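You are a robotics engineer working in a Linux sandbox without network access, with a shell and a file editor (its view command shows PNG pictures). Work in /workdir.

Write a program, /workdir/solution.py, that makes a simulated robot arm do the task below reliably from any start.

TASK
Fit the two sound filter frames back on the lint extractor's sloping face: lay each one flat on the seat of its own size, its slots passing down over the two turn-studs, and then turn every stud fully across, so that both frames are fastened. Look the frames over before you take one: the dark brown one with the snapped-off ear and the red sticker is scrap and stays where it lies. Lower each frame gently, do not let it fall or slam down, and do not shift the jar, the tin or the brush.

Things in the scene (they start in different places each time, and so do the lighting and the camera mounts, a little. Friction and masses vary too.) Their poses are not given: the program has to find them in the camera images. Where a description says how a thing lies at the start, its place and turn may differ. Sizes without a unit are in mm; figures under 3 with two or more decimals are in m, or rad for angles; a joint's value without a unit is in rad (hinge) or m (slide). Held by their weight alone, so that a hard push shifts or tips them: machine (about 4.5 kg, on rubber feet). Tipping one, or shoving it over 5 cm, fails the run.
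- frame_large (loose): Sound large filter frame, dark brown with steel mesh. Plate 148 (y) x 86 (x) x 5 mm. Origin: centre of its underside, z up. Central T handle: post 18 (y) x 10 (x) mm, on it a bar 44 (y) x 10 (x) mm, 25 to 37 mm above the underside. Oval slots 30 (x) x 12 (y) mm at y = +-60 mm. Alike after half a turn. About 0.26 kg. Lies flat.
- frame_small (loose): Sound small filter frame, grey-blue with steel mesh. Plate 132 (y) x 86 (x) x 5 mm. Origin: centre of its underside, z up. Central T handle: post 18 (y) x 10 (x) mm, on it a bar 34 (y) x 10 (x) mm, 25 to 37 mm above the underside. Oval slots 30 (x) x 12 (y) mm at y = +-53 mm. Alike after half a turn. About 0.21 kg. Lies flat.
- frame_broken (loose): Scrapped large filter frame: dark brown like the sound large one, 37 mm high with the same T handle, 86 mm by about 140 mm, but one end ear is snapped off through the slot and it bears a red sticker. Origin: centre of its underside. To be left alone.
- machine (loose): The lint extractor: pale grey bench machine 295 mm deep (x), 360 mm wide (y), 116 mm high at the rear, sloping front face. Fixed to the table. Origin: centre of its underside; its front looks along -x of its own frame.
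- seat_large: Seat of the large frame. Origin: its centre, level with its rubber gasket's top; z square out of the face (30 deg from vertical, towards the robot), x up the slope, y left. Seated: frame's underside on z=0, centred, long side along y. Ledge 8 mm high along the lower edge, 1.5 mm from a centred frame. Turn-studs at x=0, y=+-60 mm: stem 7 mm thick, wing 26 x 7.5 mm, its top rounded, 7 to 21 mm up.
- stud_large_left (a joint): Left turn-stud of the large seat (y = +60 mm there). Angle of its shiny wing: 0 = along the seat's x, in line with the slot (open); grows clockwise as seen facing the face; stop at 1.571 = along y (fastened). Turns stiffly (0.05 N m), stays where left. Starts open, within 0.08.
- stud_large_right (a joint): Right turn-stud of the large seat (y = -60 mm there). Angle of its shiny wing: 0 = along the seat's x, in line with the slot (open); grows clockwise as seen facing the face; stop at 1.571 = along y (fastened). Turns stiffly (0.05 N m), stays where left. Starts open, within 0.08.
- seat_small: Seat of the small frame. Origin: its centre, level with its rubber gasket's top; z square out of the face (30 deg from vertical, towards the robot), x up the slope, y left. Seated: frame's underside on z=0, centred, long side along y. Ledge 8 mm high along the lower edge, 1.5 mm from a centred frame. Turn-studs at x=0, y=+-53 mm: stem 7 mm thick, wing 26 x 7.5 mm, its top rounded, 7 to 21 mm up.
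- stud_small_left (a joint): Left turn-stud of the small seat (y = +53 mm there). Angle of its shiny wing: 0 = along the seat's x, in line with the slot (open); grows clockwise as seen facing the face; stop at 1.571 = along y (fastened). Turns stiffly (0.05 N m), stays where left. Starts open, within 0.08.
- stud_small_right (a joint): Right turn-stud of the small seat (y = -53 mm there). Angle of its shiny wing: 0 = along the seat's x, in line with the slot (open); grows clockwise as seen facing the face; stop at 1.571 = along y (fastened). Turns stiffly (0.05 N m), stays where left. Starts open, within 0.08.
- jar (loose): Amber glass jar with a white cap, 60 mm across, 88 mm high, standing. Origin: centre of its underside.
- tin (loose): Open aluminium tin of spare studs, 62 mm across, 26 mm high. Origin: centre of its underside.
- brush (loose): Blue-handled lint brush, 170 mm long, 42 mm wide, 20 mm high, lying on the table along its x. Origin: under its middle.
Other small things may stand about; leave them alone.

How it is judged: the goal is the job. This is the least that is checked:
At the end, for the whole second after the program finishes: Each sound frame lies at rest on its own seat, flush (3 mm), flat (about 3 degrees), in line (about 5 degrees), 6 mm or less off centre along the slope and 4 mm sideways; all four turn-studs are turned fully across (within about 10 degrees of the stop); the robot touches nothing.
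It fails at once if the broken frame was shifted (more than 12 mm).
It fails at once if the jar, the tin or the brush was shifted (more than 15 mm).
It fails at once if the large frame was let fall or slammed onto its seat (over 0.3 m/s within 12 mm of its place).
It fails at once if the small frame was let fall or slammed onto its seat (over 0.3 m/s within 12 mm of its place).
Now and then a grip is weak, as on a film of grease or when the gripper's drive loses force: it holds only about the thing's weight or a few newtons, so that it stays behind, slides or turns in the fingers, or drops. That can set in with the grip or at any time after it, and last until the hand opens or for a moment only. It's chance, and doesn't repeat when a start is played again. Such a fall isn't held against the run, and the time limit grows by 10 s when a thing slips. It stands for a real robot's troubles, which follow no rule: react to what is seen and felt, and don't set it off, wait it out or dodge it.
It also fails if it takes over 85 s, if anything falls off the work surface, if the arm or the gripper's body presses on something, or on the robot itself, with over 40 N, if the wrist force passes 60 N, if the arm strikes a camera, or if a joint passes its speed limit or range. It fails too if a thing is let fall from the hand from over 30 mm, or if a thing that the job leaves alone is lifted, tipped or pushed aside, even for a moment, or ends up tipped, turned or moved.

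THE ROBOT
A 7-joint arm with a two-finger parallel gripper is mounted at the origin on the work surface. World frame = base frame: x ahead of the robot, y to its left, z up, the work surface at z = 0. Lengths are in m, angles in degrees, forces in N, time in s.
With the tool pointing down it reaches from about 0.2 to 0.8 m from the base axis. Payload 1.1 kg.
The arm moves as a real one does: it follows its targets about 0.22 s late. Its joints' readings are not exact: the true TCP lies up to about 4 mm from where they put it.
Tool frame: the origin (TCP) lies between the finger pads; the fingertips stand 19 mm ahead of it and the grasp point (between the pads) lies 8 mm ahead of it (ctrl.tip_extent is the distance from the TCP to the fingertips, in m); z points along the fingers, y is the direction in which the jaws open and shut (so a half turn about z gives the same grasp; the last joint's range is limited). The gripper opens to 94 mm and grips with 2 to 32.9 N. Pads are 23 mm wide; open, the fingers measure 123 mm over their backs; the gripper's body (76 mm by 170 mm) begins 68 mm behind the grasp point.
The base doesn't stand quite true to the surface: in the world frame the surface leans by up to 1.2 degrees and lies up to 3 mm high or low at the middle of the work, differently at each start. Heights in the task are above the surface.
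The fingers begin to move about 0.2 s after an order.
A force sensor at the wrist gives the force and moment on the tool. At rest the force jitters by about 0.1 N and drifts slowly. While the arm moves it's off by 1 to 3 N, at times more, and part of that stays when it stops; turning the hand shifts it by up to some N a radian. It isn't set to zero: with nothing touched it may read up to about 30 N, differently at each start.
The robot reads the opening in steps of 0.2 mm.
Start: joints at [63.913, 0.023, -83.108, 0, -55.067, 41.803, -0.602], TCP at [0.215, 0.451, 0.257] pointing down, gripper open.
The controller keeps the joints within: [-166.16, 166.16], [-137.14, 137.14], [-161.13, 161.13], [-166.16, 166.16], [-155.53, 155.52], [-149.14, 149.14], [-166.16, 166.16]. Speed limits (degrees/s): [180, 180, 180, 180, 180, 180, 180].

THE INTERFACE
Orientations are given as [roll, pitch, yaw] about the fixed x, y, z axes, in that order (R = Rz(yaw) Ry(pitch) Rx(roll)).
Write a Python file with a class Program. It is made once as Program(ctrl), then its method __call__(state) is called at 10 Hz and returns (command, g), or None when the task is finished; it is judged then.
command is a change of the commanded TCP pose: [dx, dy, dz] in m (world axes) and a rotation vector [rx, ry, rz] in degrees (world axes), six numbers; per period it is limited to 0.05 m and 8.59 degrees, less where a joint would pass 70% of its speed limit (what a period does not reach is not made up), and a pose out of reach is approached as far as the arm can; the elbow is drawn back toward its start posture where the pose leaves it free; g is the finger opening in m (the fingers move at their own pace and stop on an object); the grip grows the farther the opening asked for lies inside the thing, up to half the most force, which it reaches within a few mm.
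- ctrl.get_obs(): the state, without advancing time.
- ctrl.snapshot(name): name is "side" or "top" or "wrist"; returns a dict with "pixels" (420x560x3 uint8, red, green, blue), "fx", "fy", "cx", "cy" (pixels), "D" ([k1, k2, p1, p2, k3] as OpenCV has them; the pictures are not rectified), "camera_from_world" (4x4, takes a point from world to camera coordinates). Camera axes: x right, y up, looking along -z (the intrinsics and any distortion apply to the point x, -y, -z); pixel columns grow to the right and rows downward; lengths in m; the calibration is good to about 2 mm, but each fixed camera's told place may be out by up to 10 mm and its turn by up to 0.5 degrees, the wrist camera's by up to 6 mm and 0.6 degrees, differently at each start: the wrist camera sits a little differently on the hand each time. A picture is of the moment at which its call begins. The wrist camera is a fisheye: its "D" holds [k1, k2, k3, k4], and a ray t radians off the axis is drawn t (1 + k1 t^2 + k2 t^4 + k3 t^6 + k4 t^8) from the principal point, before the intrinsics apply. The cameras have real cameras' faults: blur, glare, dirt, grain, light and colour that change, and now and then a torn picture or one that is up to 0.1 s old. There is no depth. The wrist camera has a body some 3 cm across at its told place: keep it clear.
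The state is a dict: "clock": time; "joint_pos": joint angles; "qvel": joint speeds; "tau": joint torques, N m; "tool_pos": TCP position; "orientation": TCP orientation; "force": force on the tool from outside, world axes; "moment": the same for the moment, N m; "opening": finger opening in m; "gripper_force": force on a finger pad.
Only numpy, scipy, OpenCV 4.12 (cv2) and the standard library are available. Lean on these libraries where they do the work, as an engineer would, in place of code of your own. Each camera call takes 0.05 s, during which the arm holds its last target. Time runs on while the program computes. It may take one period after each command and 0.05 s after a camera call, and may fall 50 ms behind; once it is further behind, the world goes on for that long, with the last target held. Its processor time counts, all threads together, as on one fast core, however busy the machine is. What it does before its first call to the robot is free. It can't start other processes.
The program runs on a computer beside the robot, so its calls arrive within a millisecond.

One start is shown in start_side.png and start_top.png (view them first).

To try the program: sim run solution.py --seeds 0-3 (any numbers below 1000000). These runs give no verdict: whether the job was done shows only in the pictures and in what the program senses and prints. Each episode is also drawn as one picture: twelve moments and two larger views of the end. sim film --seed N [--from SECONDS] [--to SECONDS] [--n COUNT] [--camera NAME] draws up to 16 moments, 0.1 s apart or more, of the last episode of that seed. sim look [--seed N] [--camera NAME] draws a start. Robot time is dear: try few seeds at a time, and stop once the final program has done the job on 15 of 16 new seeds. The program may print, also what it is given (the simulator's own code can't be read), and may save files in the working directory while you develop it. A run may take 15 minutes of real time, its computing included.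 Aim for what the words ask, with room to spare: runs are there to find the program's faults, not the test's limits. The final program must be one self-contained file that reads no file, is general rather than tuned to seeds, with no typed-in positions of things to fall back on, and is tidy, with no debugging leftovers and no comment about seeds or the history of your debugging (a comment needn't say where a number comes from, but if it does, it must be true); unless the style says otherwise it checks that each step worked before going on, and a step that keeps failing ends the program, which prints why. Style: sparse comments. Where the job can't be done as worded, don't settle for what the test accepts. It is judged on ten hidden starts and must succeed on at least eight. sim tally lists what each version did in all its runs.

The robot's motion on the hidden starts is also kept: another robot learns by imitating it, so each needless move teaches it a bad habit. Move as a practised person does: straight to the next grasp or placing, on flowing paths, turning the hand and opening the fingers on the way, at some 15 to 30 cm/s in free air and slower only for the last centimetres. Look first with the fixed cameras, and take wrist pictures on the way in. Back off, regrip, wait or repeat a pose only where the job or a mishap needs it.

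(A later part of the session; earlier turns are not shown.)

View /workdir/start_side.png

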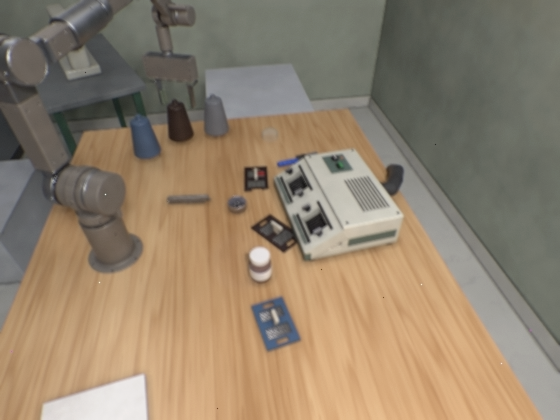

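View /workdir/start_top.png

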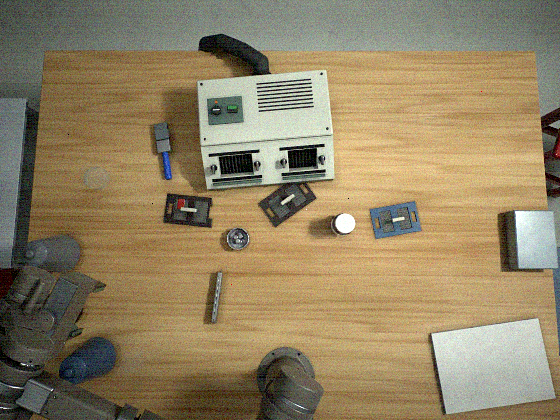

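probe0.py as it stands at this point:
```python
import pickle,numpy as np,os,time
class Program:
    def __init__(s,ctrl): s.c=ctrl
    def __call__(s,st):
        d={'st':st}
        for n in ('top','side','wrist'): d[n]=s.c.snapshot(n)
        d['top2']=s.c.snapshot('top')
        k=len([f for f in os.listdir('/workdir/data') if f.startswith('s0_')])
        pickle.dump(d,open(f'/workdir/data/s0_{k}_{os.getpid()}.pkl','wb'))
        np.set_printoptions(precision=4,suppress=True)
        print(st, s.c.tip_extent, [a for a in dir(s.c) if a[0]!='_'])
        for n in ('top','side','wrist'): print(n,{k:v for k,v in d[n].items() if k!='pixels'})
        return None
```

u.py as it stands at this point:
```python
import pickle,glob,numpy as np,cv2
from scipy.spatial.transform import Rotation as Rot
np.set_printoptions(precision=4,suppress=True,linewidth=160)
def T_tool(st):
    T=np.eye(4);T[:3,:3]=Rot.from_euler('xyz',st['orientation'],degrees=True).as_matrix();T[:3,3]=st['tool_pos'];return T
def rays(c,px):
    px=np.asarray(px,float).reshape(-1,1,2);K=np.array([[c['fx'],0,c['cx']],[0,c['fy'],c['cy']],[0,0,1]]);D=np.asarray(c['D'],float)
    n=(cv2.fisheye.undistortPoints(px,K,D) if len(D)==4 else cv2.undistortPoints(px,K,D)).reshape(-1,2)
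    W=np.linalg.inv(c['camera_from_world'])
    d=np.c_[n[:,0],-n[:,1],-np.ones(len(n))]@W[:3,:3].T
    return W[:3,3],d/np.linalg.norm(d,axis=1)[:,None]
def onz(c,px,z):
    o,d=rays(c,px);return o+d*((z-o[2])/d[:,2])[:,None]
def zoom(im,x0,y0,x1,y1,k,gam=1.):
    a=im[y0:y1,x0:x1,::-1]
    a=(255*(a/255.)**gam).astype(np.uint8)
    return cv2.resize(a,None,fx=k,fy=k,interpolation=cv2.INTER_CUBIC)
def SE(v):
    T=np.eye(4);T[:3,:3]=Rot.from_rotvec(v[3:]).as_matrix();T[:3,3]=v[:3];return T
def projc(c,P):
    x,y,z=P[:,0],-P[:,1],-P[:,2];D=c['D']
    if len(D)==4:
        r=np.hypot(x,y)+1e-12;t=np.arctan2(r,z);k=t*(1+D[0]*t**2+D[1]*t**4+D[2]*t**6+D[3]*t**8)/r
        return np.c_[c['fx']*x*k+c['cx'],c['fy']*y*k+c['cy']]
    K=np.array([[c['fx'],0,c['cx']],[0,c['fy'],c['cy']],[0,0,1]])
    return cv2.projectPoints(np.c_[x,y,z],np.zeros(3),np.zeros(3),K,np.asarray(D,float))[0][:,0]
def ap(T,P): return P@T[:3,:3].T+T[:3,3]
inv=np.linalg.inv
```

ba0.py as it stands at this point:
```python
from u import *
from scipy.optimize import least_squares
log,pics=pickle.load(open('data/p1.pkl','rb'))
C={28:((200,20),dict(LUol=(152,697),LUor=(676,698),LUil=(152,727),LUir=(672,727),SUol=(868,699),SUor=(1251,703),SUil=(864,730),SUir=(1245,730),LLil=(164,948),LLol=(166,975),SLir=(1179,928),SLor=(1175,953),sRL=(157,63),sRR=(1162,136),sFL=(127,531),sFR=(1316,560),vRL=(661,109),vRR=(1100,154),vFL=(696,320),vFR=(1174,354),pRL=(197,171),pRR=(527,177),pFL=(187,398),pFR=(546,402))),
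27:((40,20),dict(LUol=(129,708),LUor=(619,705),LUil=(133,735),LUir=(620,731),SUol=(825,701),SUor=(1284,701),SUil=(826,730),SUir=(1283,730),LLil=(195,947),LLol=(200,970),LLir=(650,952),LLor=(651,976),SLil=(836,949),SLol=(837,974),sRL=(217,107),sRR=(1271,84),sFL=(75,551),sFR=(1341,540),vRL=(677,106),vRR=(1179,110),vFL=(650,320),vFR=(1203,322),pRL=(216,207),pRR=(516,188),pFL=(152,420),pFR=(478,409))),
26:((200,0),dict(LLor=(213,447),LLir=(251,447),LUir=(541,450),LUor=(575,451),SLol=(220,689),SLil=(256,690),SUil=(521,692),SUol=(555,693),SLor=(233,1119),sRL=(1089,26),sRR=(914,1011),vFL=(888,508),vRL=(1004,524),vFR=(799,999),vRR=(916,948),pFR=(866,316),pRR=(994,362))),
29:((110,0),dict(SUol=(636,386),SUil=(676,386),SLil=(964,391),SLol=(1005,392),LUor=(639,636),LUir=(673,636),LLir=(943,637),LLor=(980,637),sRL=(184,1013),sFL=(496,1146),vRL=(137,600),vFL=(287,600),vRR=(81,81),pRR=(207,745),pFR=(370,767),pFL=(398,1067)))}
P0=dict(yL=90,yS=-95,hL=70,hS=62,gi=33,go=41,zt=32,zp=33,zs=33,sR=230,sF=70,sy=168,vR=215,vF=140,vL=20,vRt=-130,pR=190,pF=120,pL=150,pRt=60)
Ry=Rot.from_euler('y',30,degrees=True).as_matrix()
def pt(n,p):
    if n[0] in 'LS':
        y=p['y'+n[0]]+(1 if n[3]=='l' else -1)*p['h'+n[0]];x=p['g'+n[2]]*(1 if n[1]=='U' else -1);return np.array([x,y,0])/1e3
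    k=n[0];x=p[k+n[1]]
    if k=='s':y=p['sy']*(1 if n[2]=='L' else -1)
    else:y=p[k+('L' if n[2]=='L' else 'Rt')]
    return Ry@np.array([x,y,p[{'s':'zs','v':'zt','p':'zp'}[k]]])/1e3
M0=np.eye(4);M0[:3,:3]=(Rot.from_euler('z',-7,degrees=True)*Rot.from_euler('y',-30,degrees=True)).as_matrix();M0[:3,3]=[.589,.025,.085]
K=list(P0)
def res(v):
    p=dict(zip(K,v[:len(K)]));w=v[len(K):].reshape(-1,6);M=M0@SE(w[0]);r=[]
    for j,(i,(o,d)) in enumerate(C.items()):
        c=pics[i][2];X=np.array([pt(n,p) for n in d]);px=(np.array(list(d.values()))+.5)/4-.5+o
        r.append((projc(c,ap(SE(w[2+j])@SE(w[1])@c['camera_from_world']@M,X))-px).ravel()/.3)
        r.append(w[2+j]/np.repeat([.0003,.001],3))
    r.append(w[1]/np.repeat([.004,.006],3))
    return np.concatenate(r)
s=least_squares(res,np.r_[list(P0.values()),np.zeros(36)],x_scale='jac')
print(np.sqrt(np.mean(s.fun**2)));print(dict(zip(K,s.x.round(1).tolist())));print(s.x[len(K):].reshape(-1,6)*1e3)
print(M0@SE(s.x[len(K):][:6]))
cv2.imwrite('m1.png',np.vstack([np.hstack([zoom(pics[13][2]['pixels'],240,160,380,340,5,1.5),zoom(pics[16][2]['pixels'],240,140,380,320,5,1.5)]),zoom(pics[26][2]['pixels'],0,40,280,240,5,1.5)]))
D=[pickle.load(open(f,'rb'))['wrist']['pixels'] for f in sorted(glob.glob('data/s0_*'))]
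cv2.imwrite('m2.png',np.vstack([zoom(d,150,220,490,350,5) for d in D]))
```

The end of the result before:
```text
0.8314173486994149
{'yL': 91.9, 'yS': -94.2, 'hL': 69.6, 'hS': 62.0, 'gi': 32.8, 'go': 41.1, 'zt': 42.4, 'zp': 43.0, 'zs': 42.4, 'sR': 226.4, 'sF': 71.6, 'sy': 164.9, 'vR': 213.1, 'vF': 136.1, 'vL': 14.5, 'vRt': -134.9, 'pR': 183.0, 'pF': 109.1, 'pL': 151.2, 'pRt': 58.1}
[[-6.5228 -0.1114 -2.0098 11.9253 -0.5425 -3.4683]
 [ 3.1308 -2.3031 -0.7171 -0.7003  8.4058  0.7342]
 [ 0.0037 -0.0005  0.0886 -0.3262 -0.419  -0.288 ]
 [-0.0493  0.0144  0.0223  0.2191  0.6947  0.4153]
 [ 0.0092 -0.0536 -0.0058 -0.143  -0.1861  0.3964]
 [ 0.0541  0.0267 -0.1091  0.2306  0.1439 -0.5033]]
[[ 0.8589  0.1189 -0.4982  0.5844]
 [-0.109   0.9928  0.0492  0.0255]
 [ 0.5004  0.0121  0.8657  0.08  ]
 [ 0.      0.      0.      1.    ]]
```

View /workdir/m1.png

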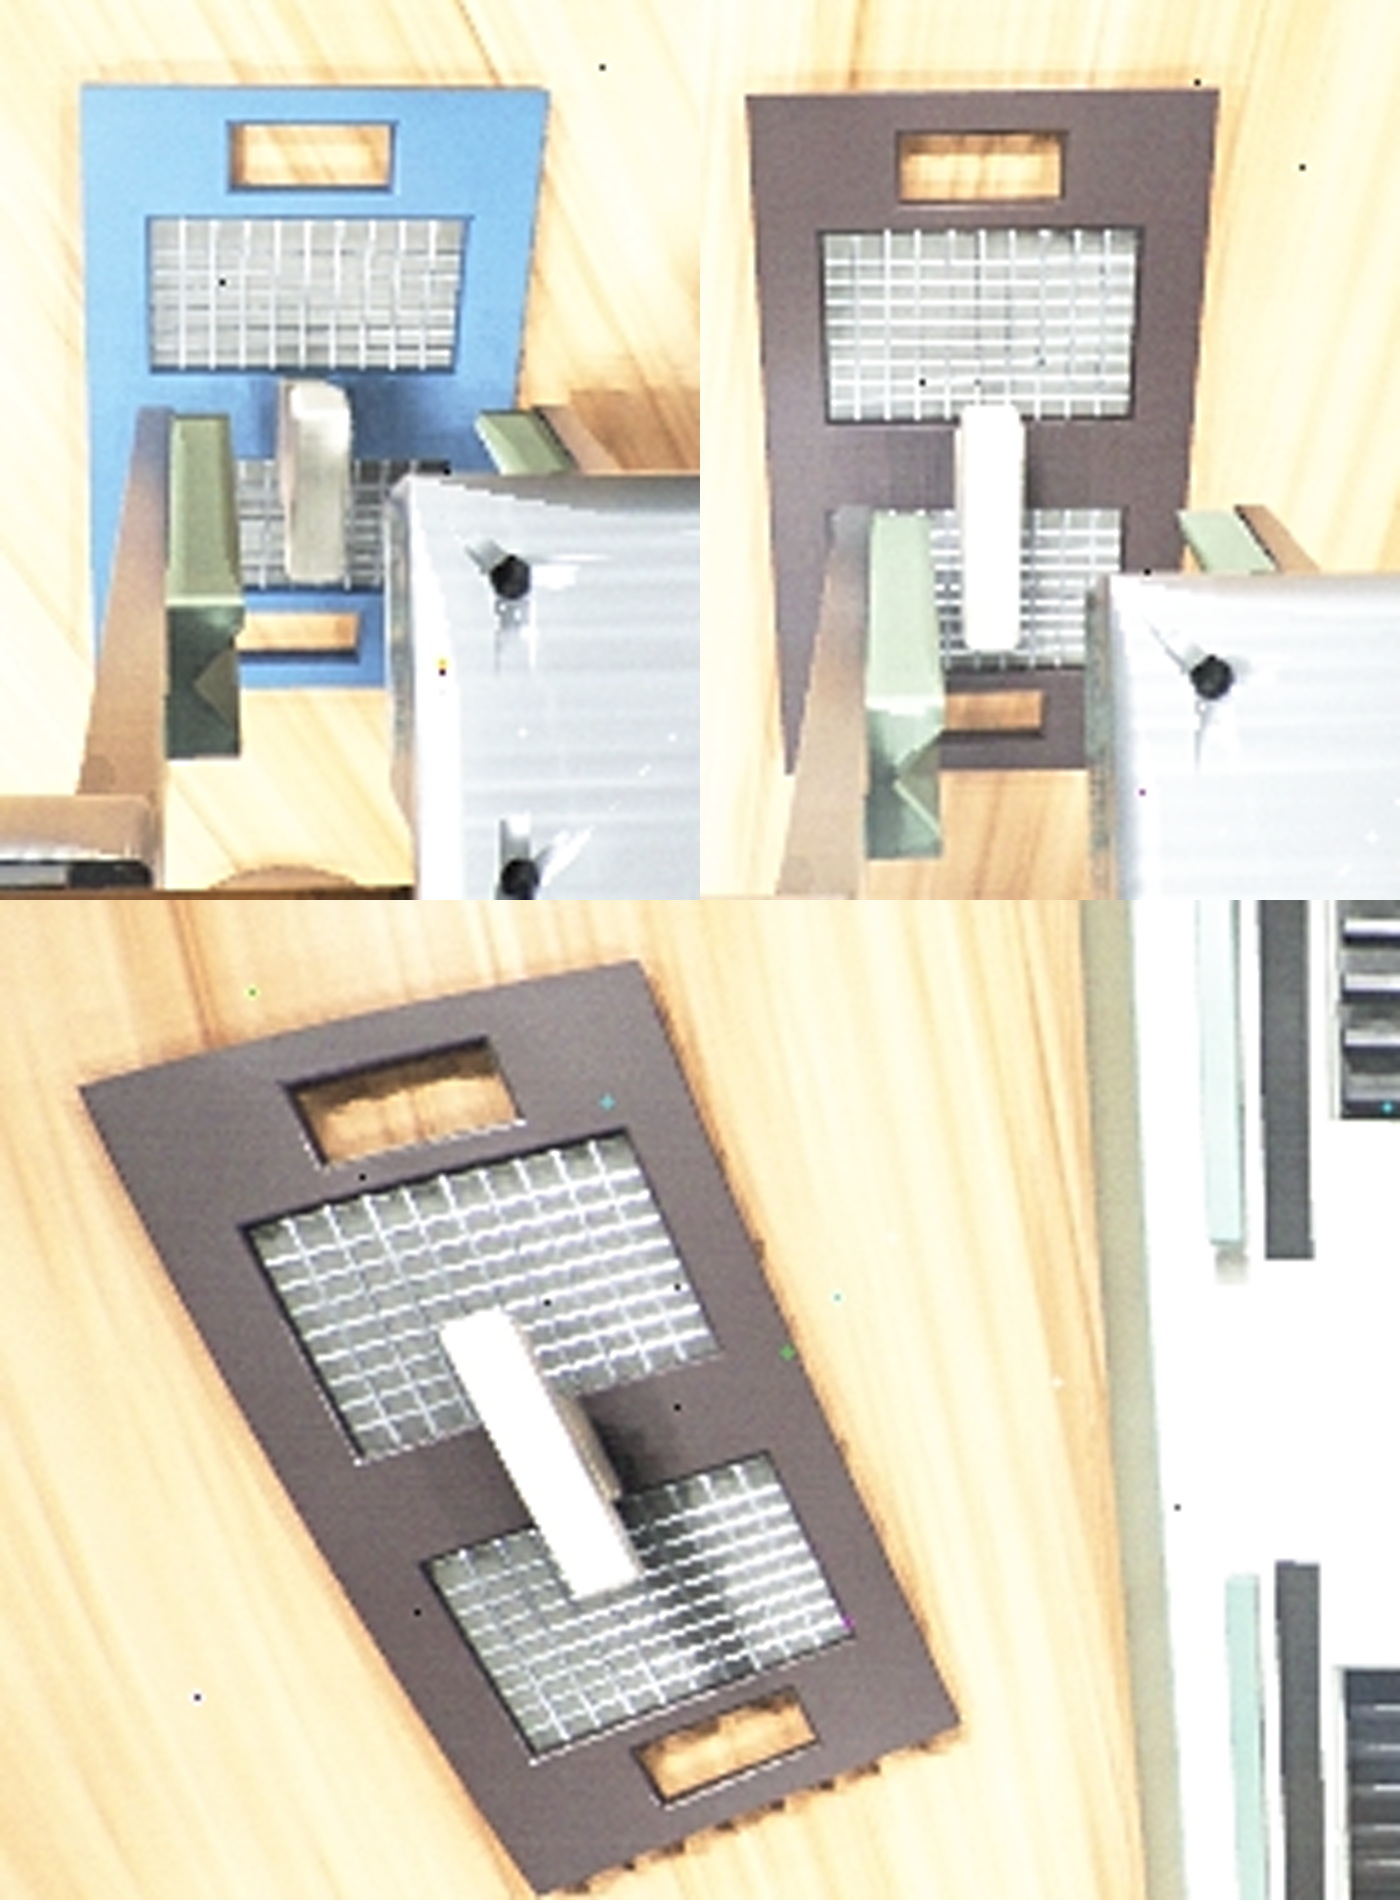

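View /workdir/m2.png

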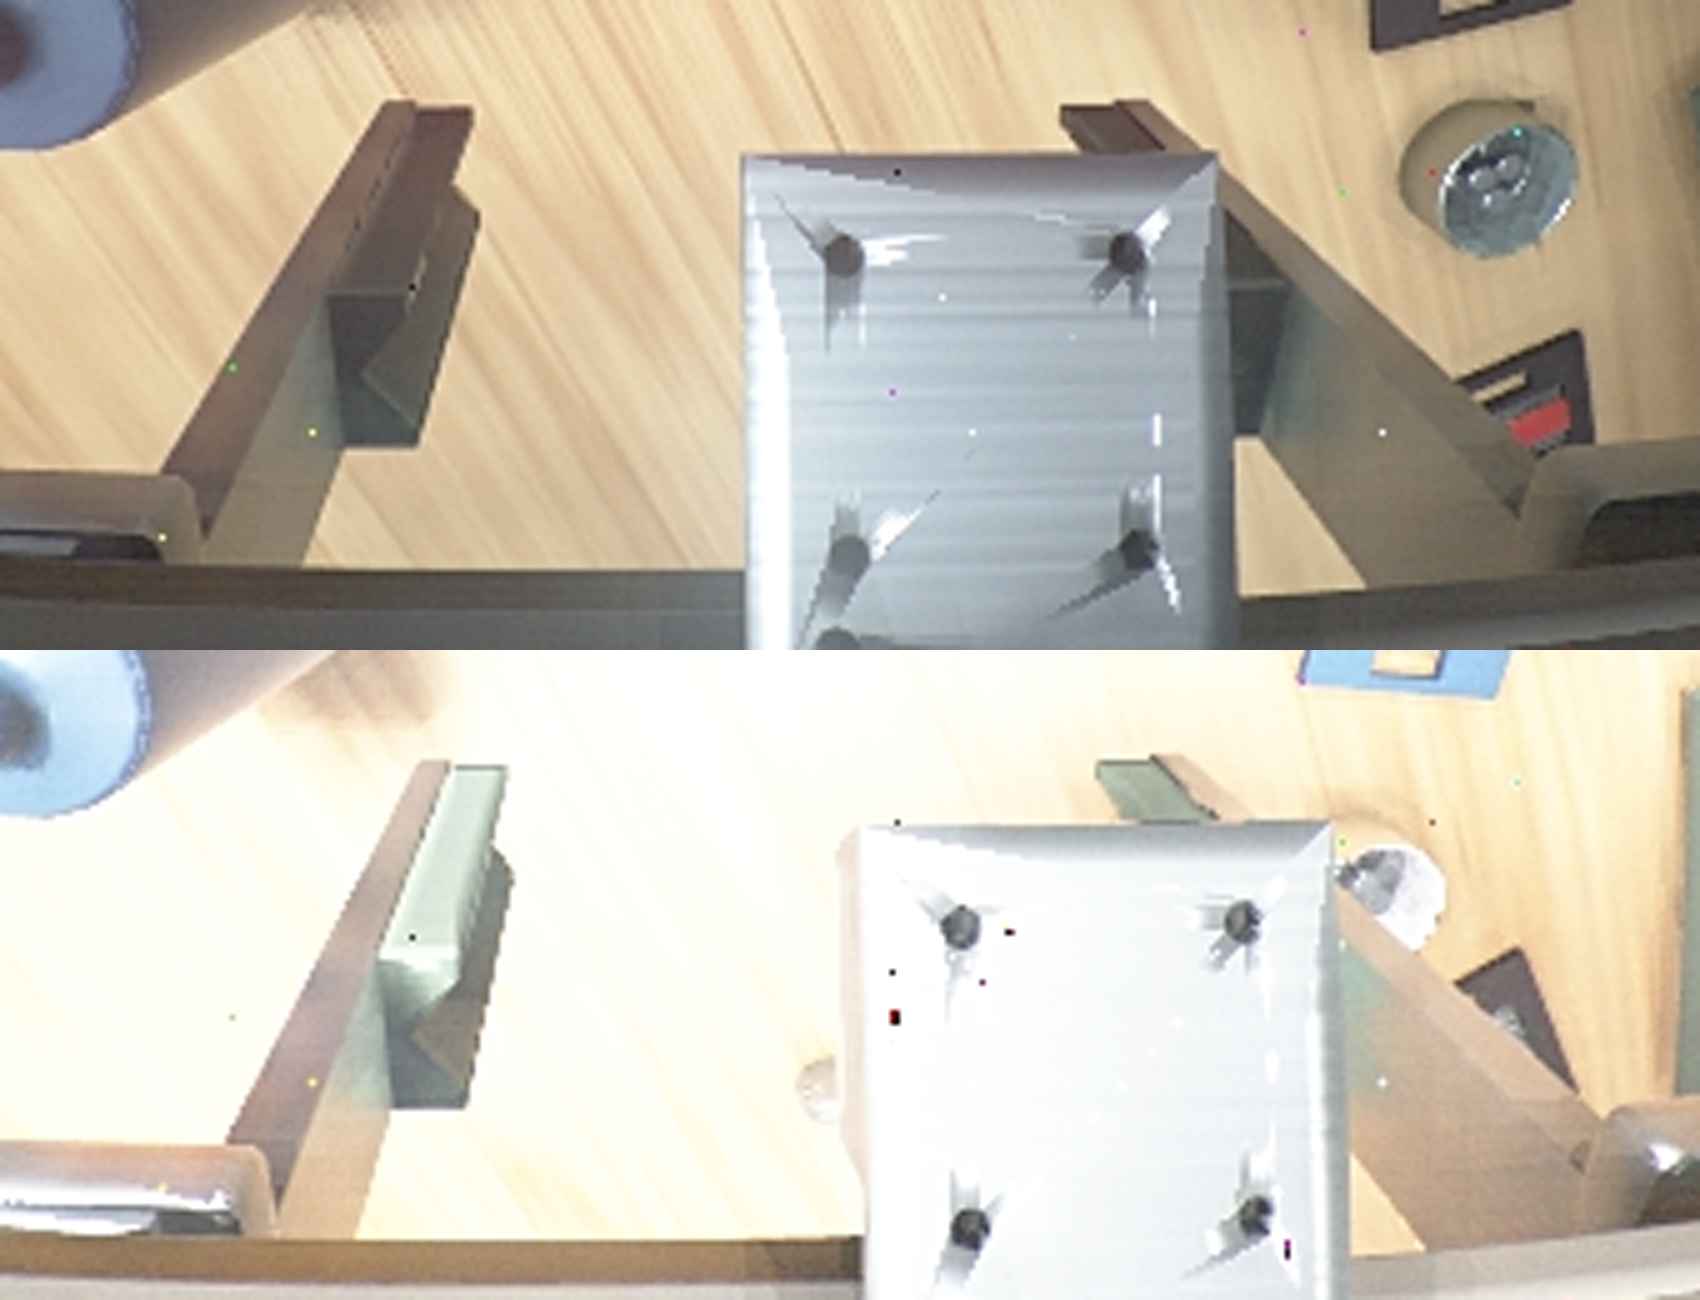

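```bash
cd /workdir; sed -i '/print(/d' probe0.py; sim run probe0.py --seeds 2-21 | tail -3; python3 -c "
from u import *
F=sorted(glob.glob('data/s0_*'));D=[pickle.load(open(f,'rb')) for f in F];print(len(D))
I=[d['top']['pixels'][30:300,60:480,::-1] for d in D]
cv2.imwrite('m1.png',np.vstack([np.hstack(I[i:i+4]) for i in range(0,20,4)]))
I=[d['wrist']['pixels'][120:400,140:560,::-1] for d in D]
cv2.imwrite('m2.png',np.vstack([np.hstack(I[i:i+4]) for i in range(0,20,4)]))
log,pics=pickle.load(open('data/p1.pkl','rb'))
P=np.array([l[0]['tool_pos'] for l in log]);C=np.array([l[1] for l in log]);t=np.array([l[0]['clock'] for l in log])
ok=[i for i in range(10,len(log)) if abs(t[i]-t[i-6]-.6)<.01]
A=np.array([[C[i-k]-C[i-k-1] for k in range(8)] for i in ok]).transpose(0,2,1).reshape(-1,8);b=(C-P)[ok].ravel()
w=np.linalg.lstsq(A,b,rcond=None)[0];print(w,np.std(A@w-b))
for tag,st,im,c in pics:
  i=np.argmin(abs(t-st['clock']))
  if not tag.endswith('mv'):print(tag,(P[i]-C[i])*1e3,(P[i-1]-C[i-1])*1e3,(P[i-2]-C[i-2])*1e3)
"
```

View /workdir/m1.png

View /workdir/m2.png

```text
seed 21: ran (1.5 s)
  peaks (forces smoothed over 0.04 s; joint_speed as a share of its limit): {'wrist_N': 0.02, 'joint_speed': 0.0}
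20 run
22
[ 0.9947  0.7262  0.282   0.1351  0.0393  0.0343 -0.0122  0.0451] 0.0015266468902673507
top [0. 0. 0.] [0.4046 0.6089 0.6449] [0.5515 0.5467 0.5483]
side [0. 0. 0.] [0.4046 0.6089 0.6449] [0.5515 0.5467 0.5483]
small16 [0.326  0.2406 0.9121] [0.2881 0.2657 0.9578] [0.2475 0.3017 1.0331]
small07 [0.2324 0.5866 1.068 ] [0.271  0.6112 1.2392] [0.3336 0.6509 1.5009]
small16b [0.0196 0.4644 0.5757] [-0.0252  0.4349  0.3851] [-0.0712  0.4057  0.0961]
large16 [0.07   0.2204 0.8173] [0.1342 0.2717 0.8596] [0.2357 0.3576 0.952 ]
large07 [0.3657 0.3788 1.0305] [0.4168 0.1434 1.1845] [0.479  0.1477 1.4133]
large18 [0.0866 0.5978 0.5615] [0.0318 0.59   0.3671] [-0.0202  0.5884  0.0568]
L14 [ 0.2549 -0.0569  1.2915] [ 0.3245 -0.5423  1.557 ] [ 0.4301 -1.3962  2.0538]
L07 [0.0679 0.3213 0.7913] [0.0597 0.3192 0.9193] [0.0115 0.3069 1.0696]
S07 [0.2609 0.4263 0.8164] [0.5369 0.4137 0.9587] [0.5962 0.4258 0.9528]
S08_180 [ 0.1665 -0.6007  0.8546] [ 0.2416 -0.4949  0.8901] [ 0.331  -0.3454  0.9242]
L08_180 [-0.0947  0.0285  0.6528] [-0.2416 -0.1318  0.5952] [-0.4841 -0.3976  0.5294]
L07_270 [0.4713 0.9906 0.7623] [0.1634 1.3125 0.7288] [-0.1492  2.0225  0.734 ]
S07_270 [0.2148 0.4294 0.8503] [0.3212 0.4335 0.9145] [0.4817 0.4201 0.9843]
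mid270 [-0.5424 -0.0886  0.9168] [-1.1607 -0.7013  0.9902] [-1.2753 -1.8266  1.1601]
mid180 [ 0.5532  1.2357 -0.3629] [0.9907 1.2458 0.3575] [1.4639 0.963  1.2122]
mid180b [0.4046 0.6089 0.6449] [0.5515 0.5467 0.5483] [0.8337 0.4147 0.5111]
top [0.4046 0.6089 0.6449] [0.5515 0.5467 0.5483] [0.8337 0.4147 0.5111]
side [0.4046 0.6089 0.6449] [0.5515 0.5467 0.5483] [0.8337 0.4147 0.5111]
```

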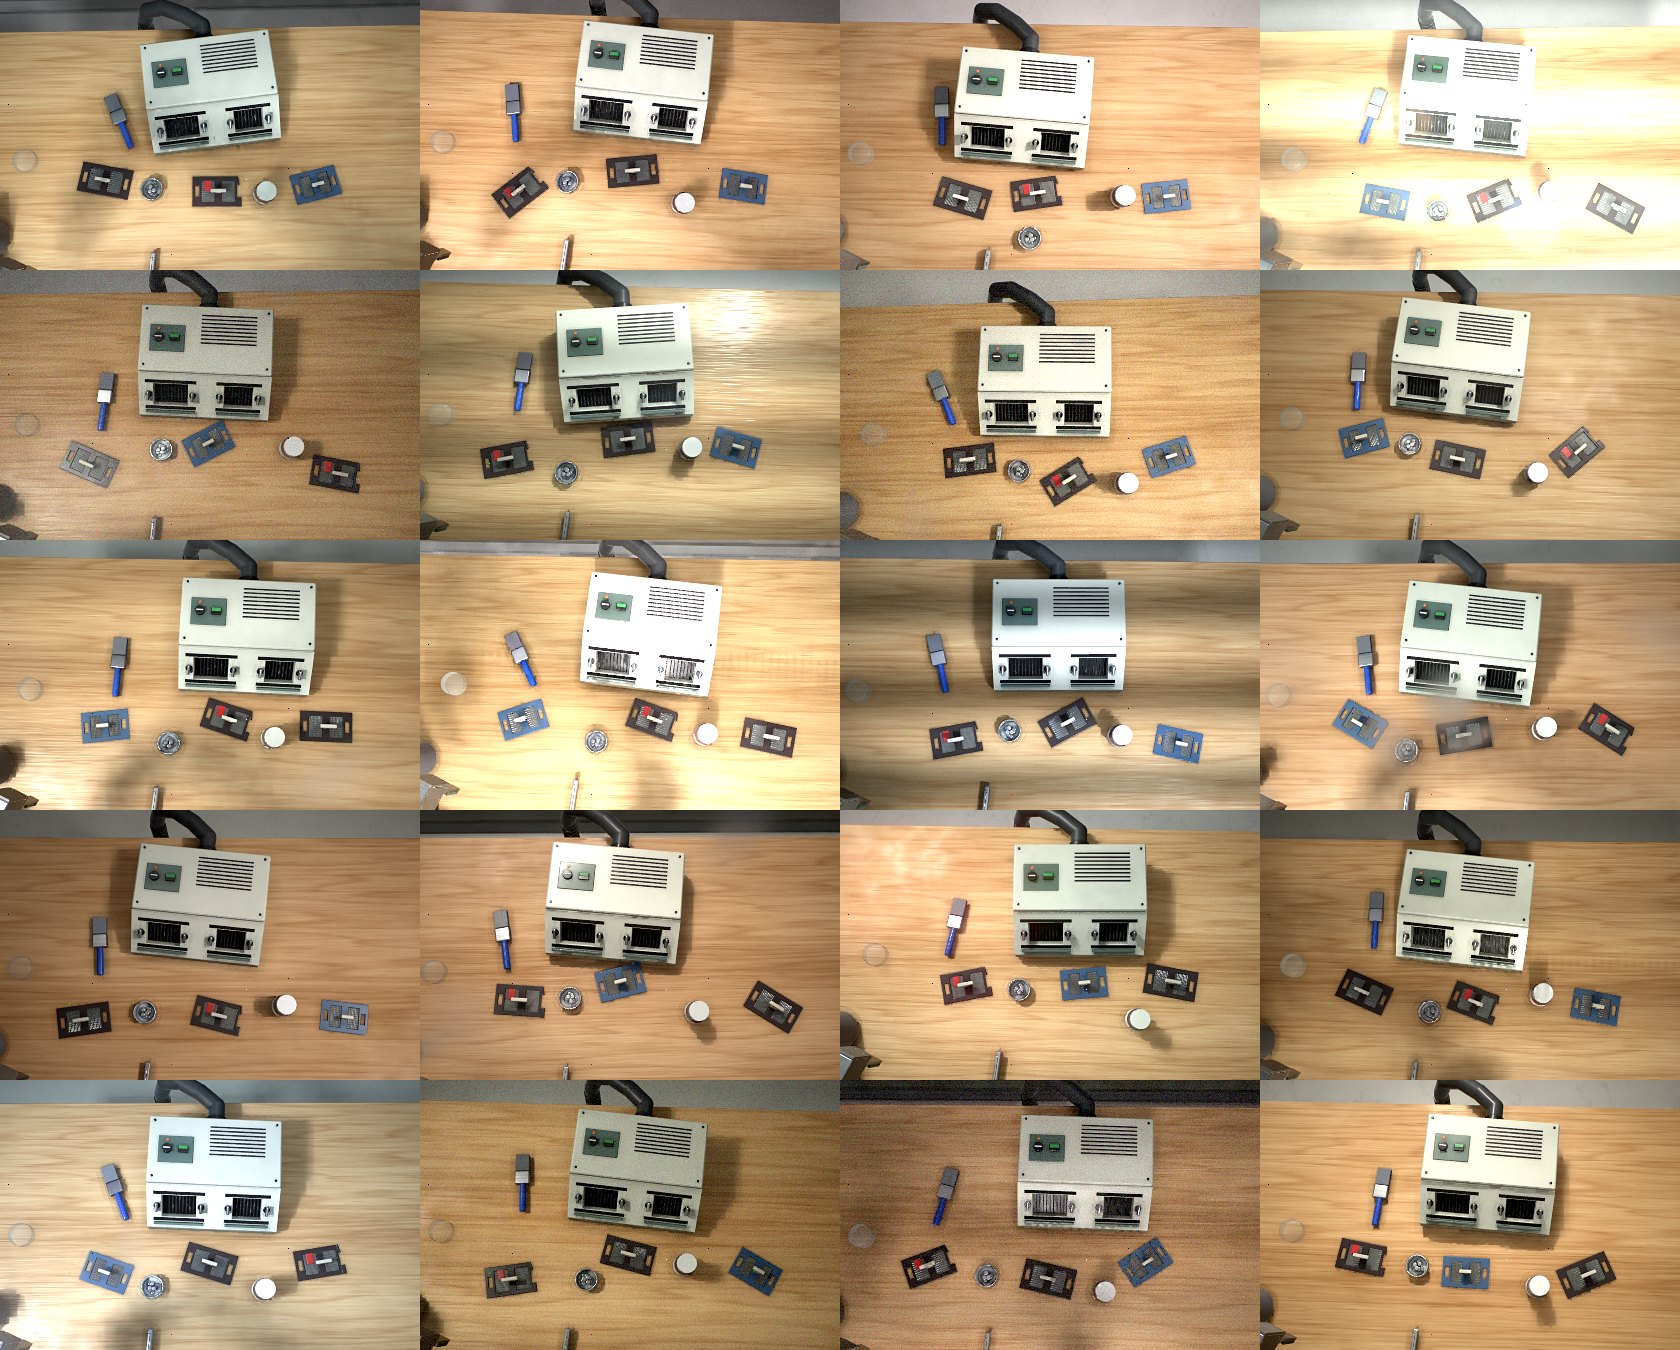

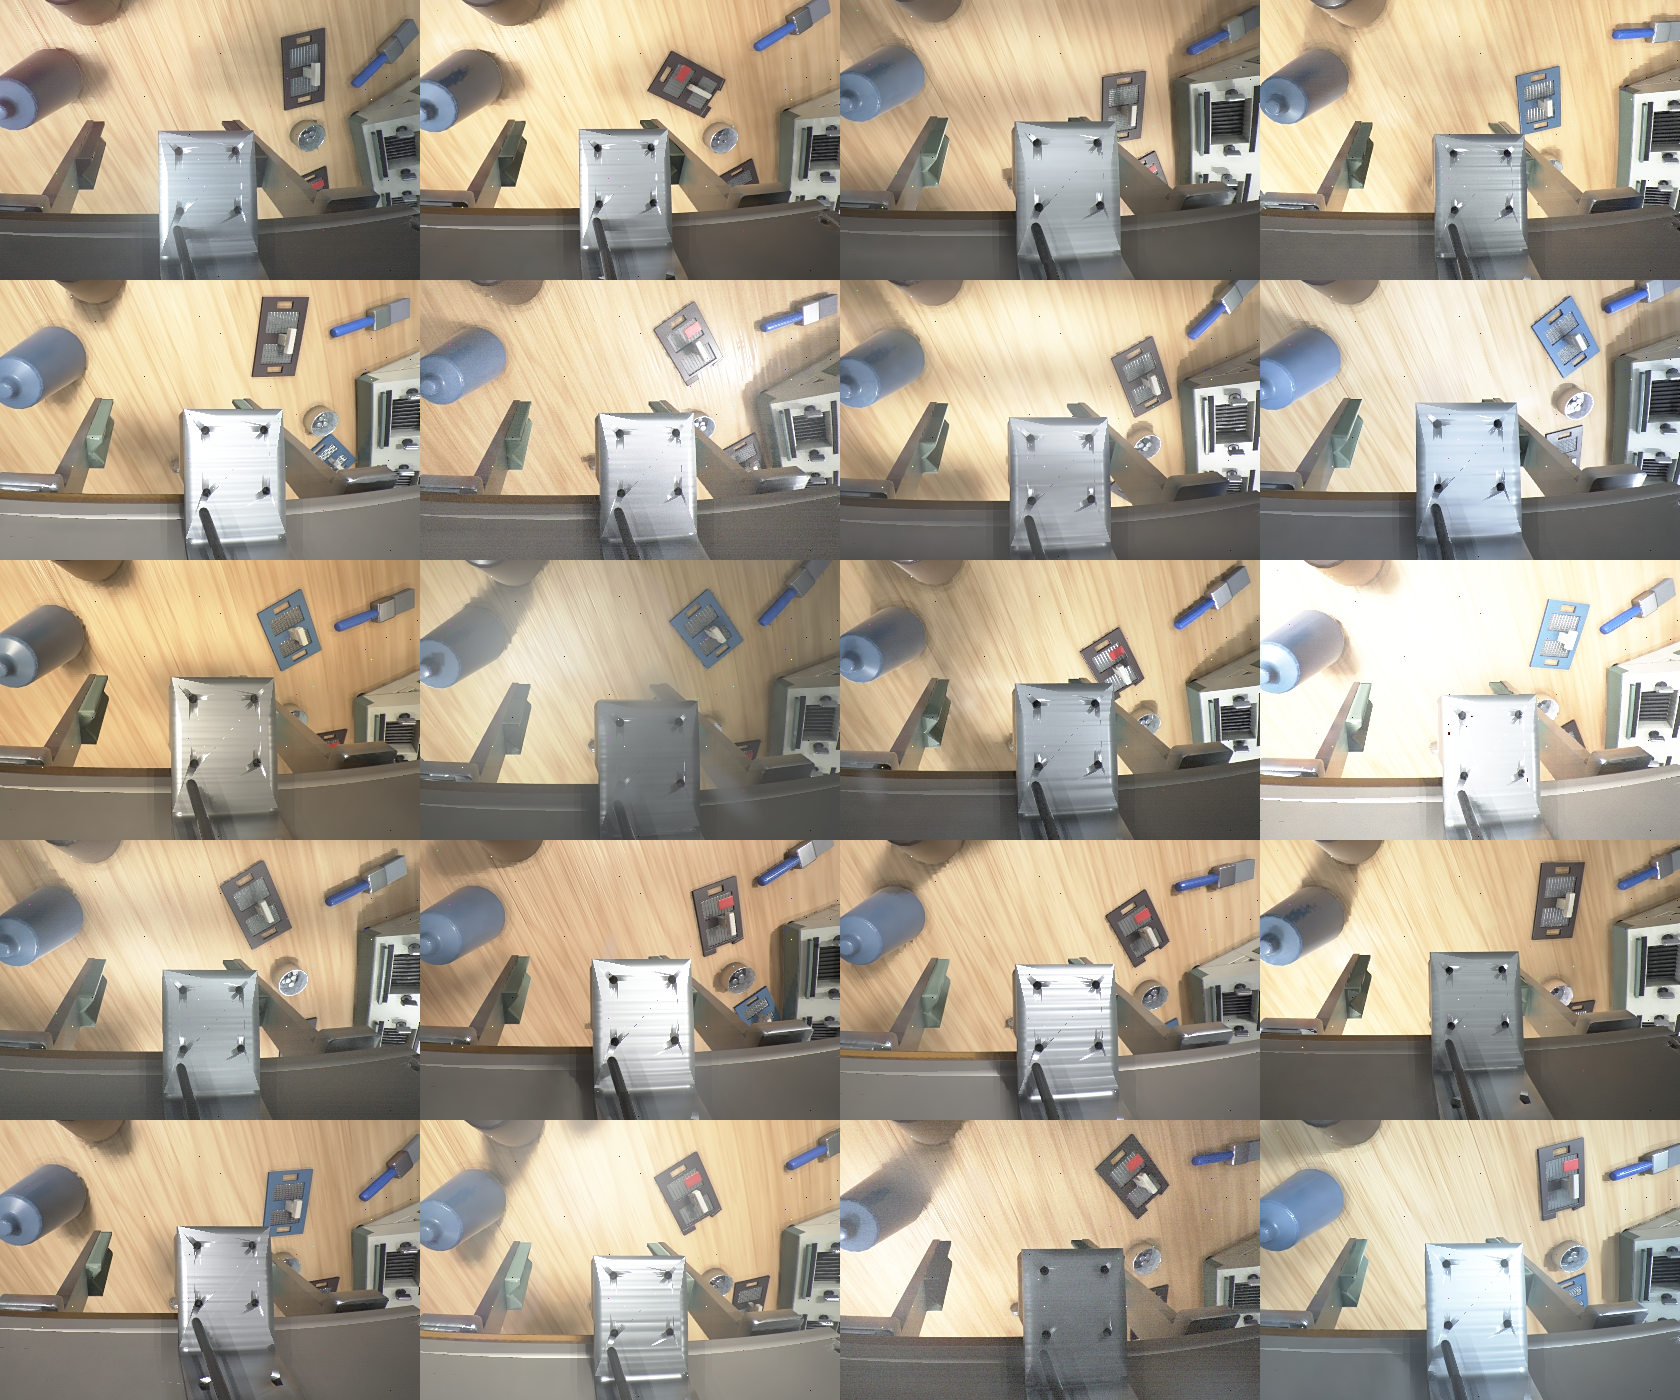

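```bash
cd /workdir; cat > ba1.py <<'E'
from u import *
from scipy.optimize import least_squares
log,pics=pickle.load(open('data/p1.pkl','rb'))
def rect(x0,x1,y0,y1,z,depth,n=(3,8),hole=False,R=np.eye(3)):
    out=[]
    for a,b,N,k in (((x0,y0),(x0,y1),(-1,0),n[1]),((x1,y0),(x1,y1),(1,0),n[1]),((x0,y0),(x1,y0),(0,-1),n[0]),((x0,y1),(x1,y1),(0,1),n[0])):
        a=np.r_[a,z];b=np.r_[b,z];N=np.r_[N,0.]*(-1 if hole else 1)
        for u in (np.linspace(.1,.9,k) if k>3 else np.linspace(.3,.7,k) if k>1 else [.5]): out.append([(a+(b-a)*u)/1e3,N,np.cross(N,[0,0,1]),[0,0,-depth/1e3]])
    return np.array(out)@R.T
def disc(x,y,z,r,depth,R=np.eye(3),n=8):
    out=[]
    for a in np.arange(n)*2*np.pi/n:
        N=np.array([np.cos(a),np.sin(a),0]);out.append([(np.array([x,y,z])+r*N)/1e3,N,np.cross(N,[0,0,1]),[0,0,-depth/1e3]])
    return np.array(out)@R.T
Ry=Rot.from_euler('y',30,degrees=True).as_matrix()
P0=dict(yL=91.9,yS=-94.2,hL=69.6,hS=62,gi=32.8,go=41.1,gd=1,zt=42.4,zp=43,pd=1,zs=42.4,sR=226.4,sF=71.6,sy=164.9,sr=3.5,vR=213.1,vF=136.1,vw=2.2,vL=14.5,vRt=-134.9,pR=183,pF=109.1,pL=151.2,pRt=58.1,dr=9,dz=0,dyL=60,dyS=53,wx=28,wi=10,woL=47,woS=40,wd=1.5,f=0,cx=0,cy=0,k1=0)
def machine(p):
    o=[]
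    for s in 'LS':
        y,h=p['y'+s],p['h'+s]
        o+=[rect(p['gi'],p['go'],y-h,y+h,0,p['gd'],(2,12)),rect(-p['go'],-p['gi'],y-h,y+h,0,p['gd'],(2,12))]
        o+=[disc(0,y+k*p['dy'+s],p['dz'],p['dr'],0,n=12) for k in (-1,1)]
    o+=[rect(x-p['vw'],x+p['vw'],p['vRt'],p['vL'],p['zt'],0,(1,5),R=Ry) for x in np.linspace(p['vF'],p['vR'],8)]
    o+=[rect(p['pF'],p['pR'],p['pRt'],p['pL'],p['zp'],p['pd'],(8,8),R=Ry)]
    o+=[disc(x,y,p['zs'],p['sr'],0,Ry) for x in (p['sF'],p['sR']) for y in (-p['sy'],p['sy'])]
    return np.concatenate(o)
def frame(p,s):
    h,y=(74,60) if s=='L' else (66,53)
    o=[rect(-43,43,-h,h,5,5,(10,16))]
    for k in (-1,1):
        o+=[rect(-15,15,k*y-6,k*y+6,5,5,(5,2),True),rect(-p['wx'],p['wx'],*sorted([k*p['wi'],k*p['wo'+s]]),5,p['wd'],(8,6),True)]
    return np.concatenate(o)
def geo(c,T,m):
    o=inv(T)[:3,3];P=m[:,0]+m[:,3]*(np.sum((o-m[:,0])*m[:,1],1)>0)[:,None]
    return P
def cam(c,p):
    c=dict(c);c['fx']*=1+p['f']/100;c['fy']*=1+p['f']/100;c['cx']+=p['cx'];c['cy']+=p['cy'];c['D']=c['D']+[p['k1']/100,0,0,0];return c
def match(c,T,m,img,r):
    P=geo(c,T,m);uv=projc(c,ap(T,P));t=projc(c,ap(T,P+1e-4*m[:,2]))-uv;n=np.c_[t[:,1],-t[:,0]];n/=np.linalg.norm(n,axis=1)[:,None]
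    n*=np.sign(np.sum(n*(projc(c,ap(T,P+1e-4*m[:,1]))-uv),1))[:,None]
    s=np.arange(-r-1,r+1.01,.25);q=(uv[:,None]+s[None,:,None]*n[:,None]).astype('f4')
    pr=cv2.remap(img,q[...,0],q[...,1],cv2.INTER_CUBIC);g=pr[:,4:]-pr[:,:-4];s=s[2:-2]
    k=np.clip(np.argmax(g*np.exp(-.5*(s/r)**2),1),1,len(s)-2);i=np.arange(len(k));a,b,d=g[i,k-1],g[i,k],g[i,k+1]
    off=s[k]+.25*np.clip(.5*(a-d)/np.minimum(a-2*b+d,-1e-6),-1,1)
    u,v=uv.T;ok=(b>12)&(abs(off)<r)&(u>4)&(u<555)&(v>4)&(v<325)&~((v>236)&(u>255)&(u<425))&~((v>312)&(u>195)&(u<485))&(ap(T,P)[:,2]<-.05)
    return uv+n*off[:,None],n,ok
M0=np.array([[0.8589,0.1189,-0.4982,0.5844],[-0.109,0.9928,0.0492,0.0255],[0.5004,0.0121,0.8657,0.08],[0,0,0,1]]);M0[:3,:3]=Rot.from_matrix(M0[:3,:3]).as_matrix()
H0=SE(np.array([3.13,-2.3,-.72,-.7,8.4,.73])/1e3)
def fr(i,px):
    c=dict(pics[i][2]);c['camera_from_world']=H0@c['camera_from_world'];A=onz(c,px,.007);d=A[1]-A[0];y=np.arctan2(d[1],d[0]);return A,y
A,y=fr(16,[[240+48/5,140+95/5],[240+518/5,140+90/5]]);FL=SE(np.r_[A.mean(0)+Rot.from_euler('z',y).apply([0,-.074,-.005]),0,0,y])
A,y=fr(13,[[240+82/5,160+86/5],[240+550/5,160+90/5]]);FS=SE(np.r_[A.mean(0)+Rot.from_euler('z',y).apply([0,-.066,-.005]),0,0,y])
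V=[12,13,14,15,16,17,18,19,26,27,28,29,30,31,32,33];K=list(P0)
def unpack(v): return dict(zip(K,v[:len(K)])),v[len(K):-len(V)].reshape(-1,6),v[-len(V):]
def items(v):
    p,w,b=unpack(v);ms=[machine(p),frame(p,'L'),frame(p,'S')];O=[M0@SE(w[1]),FL@SE(w[2]),FS@SE(w[3])]
    for j,i in enumerate(V):
        c=cam(pics[i][2],p);C=SE(w[4+j])@SE(w[0])@H0@c['camera_from_world']
        for k in range(3): yield j,i,k,c,C@O[k],ms[k]
def res(v):
    p,w,b=unpack(v);r=[]
    for (j,i,k,c,T,m),(q,n,ok) in zip(items(v),obs):
        if ok.any(): e=(np.sum((projc(c,ap(T,geo(c,T,m[ok])))-q[ok])*n[ok],1)+b[j])/.3;r.append(e*np.sqrt(np.log1p(e*e+1e-12)/(e*e+1e-12)))
    r.append((w[4:]/np.repeat([.0003,.0007],3)).ravel());r.append((v[:len(K)]-list(P0.values()))/2)
    return np.concatenate(r)
if __name__=='__main__':
  v=np.r_[list(P0.values()),np.zeros(6*(4+len(V))+len(V))]
  for r in (3,2,1.5):
    obs=[]
    for j,i,k,c,T,m in items(v):
        im=c['pixels'].astype('f4');obs.append(match(c,T,m,cv2.GaussianBlur(im[...,0] if k else im.mean(2),(0,0),.6),r))
    s=least_squares(res,v,x_scale='jac',max_nfev=6);v=s.x;print(s.cost/len(s.fun),len(s.fun))
  p,w,b=unpack(v);print({k:round(float(x),2) for k,x in p.items()});print(w*1e3,b)
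  print('H',SE(w[0])@H0);print(M0@SE(w[1]),FL@SE(w[2]),FS@SE(w[3]),sep='\n')
  M=M0@SE(w[1])@SE([0,0,0,0,np.pi/6,0]);print(inv(M)@FL@SE(w[2]),inv(M)@FS@SE(w[3]),sep='\n')
  pickle.dump((p,SE(w[0])@H0),open('data/ba1.pkl','wb'))
E
time python3 ba1.py
```

```text
0.3694489928892722 3927
0.2972896284095083 3960
0.26703919062698656 3918
{'yL': 91.97, 'yS': -94.3, 'hL': 69.8, 'hS': 61.88, 'gi': 32.88, 'go': 41.29, 'gd': 1.24, 'zt': 42.1, 'zp': 43.04, 'pd': 1.44, 'zs': 42.28, 'sR': 226.96, 'sF': 71.7, 'sy': 165.36, 'sr': 3.79, 'vR': 213.82, 'vF': 136.74, 'vw': 2.33, 'vL': 14.95, 'vRt': -135.48, 'pR': 184.44, 'pF': 109.54, 'pL': 152.49, 'pRt': 57.67, 'dr': 9.49, 'dz': -0.82, 'dyL': 60.12, 'dyS': 52.96, 'wx': 29.99, 'wi': 9.87, 'woL': 48.14, 'woS': 40.5, 'wd': 3.07, 'f': -0.38, 'cx': -0.44, 'cy': -0.24, 'k1': 0.11}
[[  0.0842  -0.1595   1.2184  -2.3223  -0.9391  -1.0936]
 [  0.0939   0.0353  -0.2344  -0.1763   0.2723   1.1246]
 [ -0.8498   1.095    2.5488  14.7705   0.6908   3.9468]
 [ -0.4012   1.1735   3.7755 -40.1639 -51.7627   2.9946]
 [ -0.4239  -0.2436   0.5447  -0.8171   0.2887   0.6306]
 [ -0.2044  -0.4171   0.4187  -0.5123   0.1715   0.0615]
 [ -0.4485  -0.0484   0.4285  -0.269    0.2545  -0.0608]
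 [  0.2444   0.2401  -0.3198   0.2622  -0.0176   0.1082]
 [  0.3174   0.0171  -0.3475   0.0679  -0.4695   0.1505]
 [  0.2218   0.1813  -0.4151   0.7213  -0.0309  -0.0799]
 [ -0.0596  -0.1757  -0.1348  -0.5597   0.4205  -1.4441]
 [  0.1452  -0.0807  -0.4008  -1.3486   0.4588  -1.4457]
 [ -0.1484   0.2942  -0.0075   0.1983   0.4594   0.449 ]
 [ -0.2046   0.0101  -0.0973   0.1871   0.1059   0.7533]
 [  0.332    0.1999  -0.3432   0.3659  -0.5663  -1.0583]
 [  0.1228   0.3659  -0.0485   1.3547   0.3983  -0.4656]
 [  0.2209  -0.1484  -0.1225  -0.0643   0.3943   0.2678]
 [ -0.0679  -0.088    0.489    0.3224  -1.1293   1.0952]
 [ -0.0317  -0.1553   0.2444   0.215   -0.5972   0.1858]
 [ -0.0176   0.0506   0.112   -0.1225  -0.14     0.8527]] [ 0.166  -0.0012  0.1703 -0.0057  0.07    0.0343 -0.0488 -0.1075  0.002  -0.0697 -0.0427 -0.0251 -0.0271 -0.3014 -0.3719 -0.1774]
H [[ 1.      0.0004  0.0075  0.0032]
 [-0.0004  1.      0.003  -0.0025]
 [-0.0075 -0.003   1.      0.0005]
 [ 0.      0.      0.      1.    ]]
[[ 0.8592  0.1181 -0.4979  0.5846]
 [-0.1079  0.9929  0.0493  0.0255]
 [ 0.5002  0.0114  0.8658  0.0798]
 [ 0.      0.      0.      1.    ]]
[[ 0.988  -0.1547  0.0029  0.4331]
 [ 0.1548  0.9878 -0.0145  0.0337]
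 [-0.0007  0.0148  0.9999  0.0045]
 [ 0.      0.      0.      1.    ]]
[[ 0.8629  0.5047 -0.0243  0.4699]
 [-0.5027  0.8623  0.0608  0.3233]
 [ 0.0517 -0.0402  0.9979  0.0058]
 [ 0.      0.      0.      1.    ]]
[[ 0.9628 -0.2703  0.0049 -0.1515]
 [ 0.2703  0.9628 -0.0027 -0.0106]
 [-0.004   0.0039  1.     -0.0751]
 [ 0.      0.      0.      1.    ]]
[[ 0.9163  0.3994 -0.0311 -0.149 ]
 [-0.3967  0.9154  0.0688  0.2813]
 [ 0.0559 -0.0507  0.9971 -0.0772]
 [ 0.      0.      0.      1.    ]]

real	1m1.433s
user	1m13.892s
sys	0m0.151s
```

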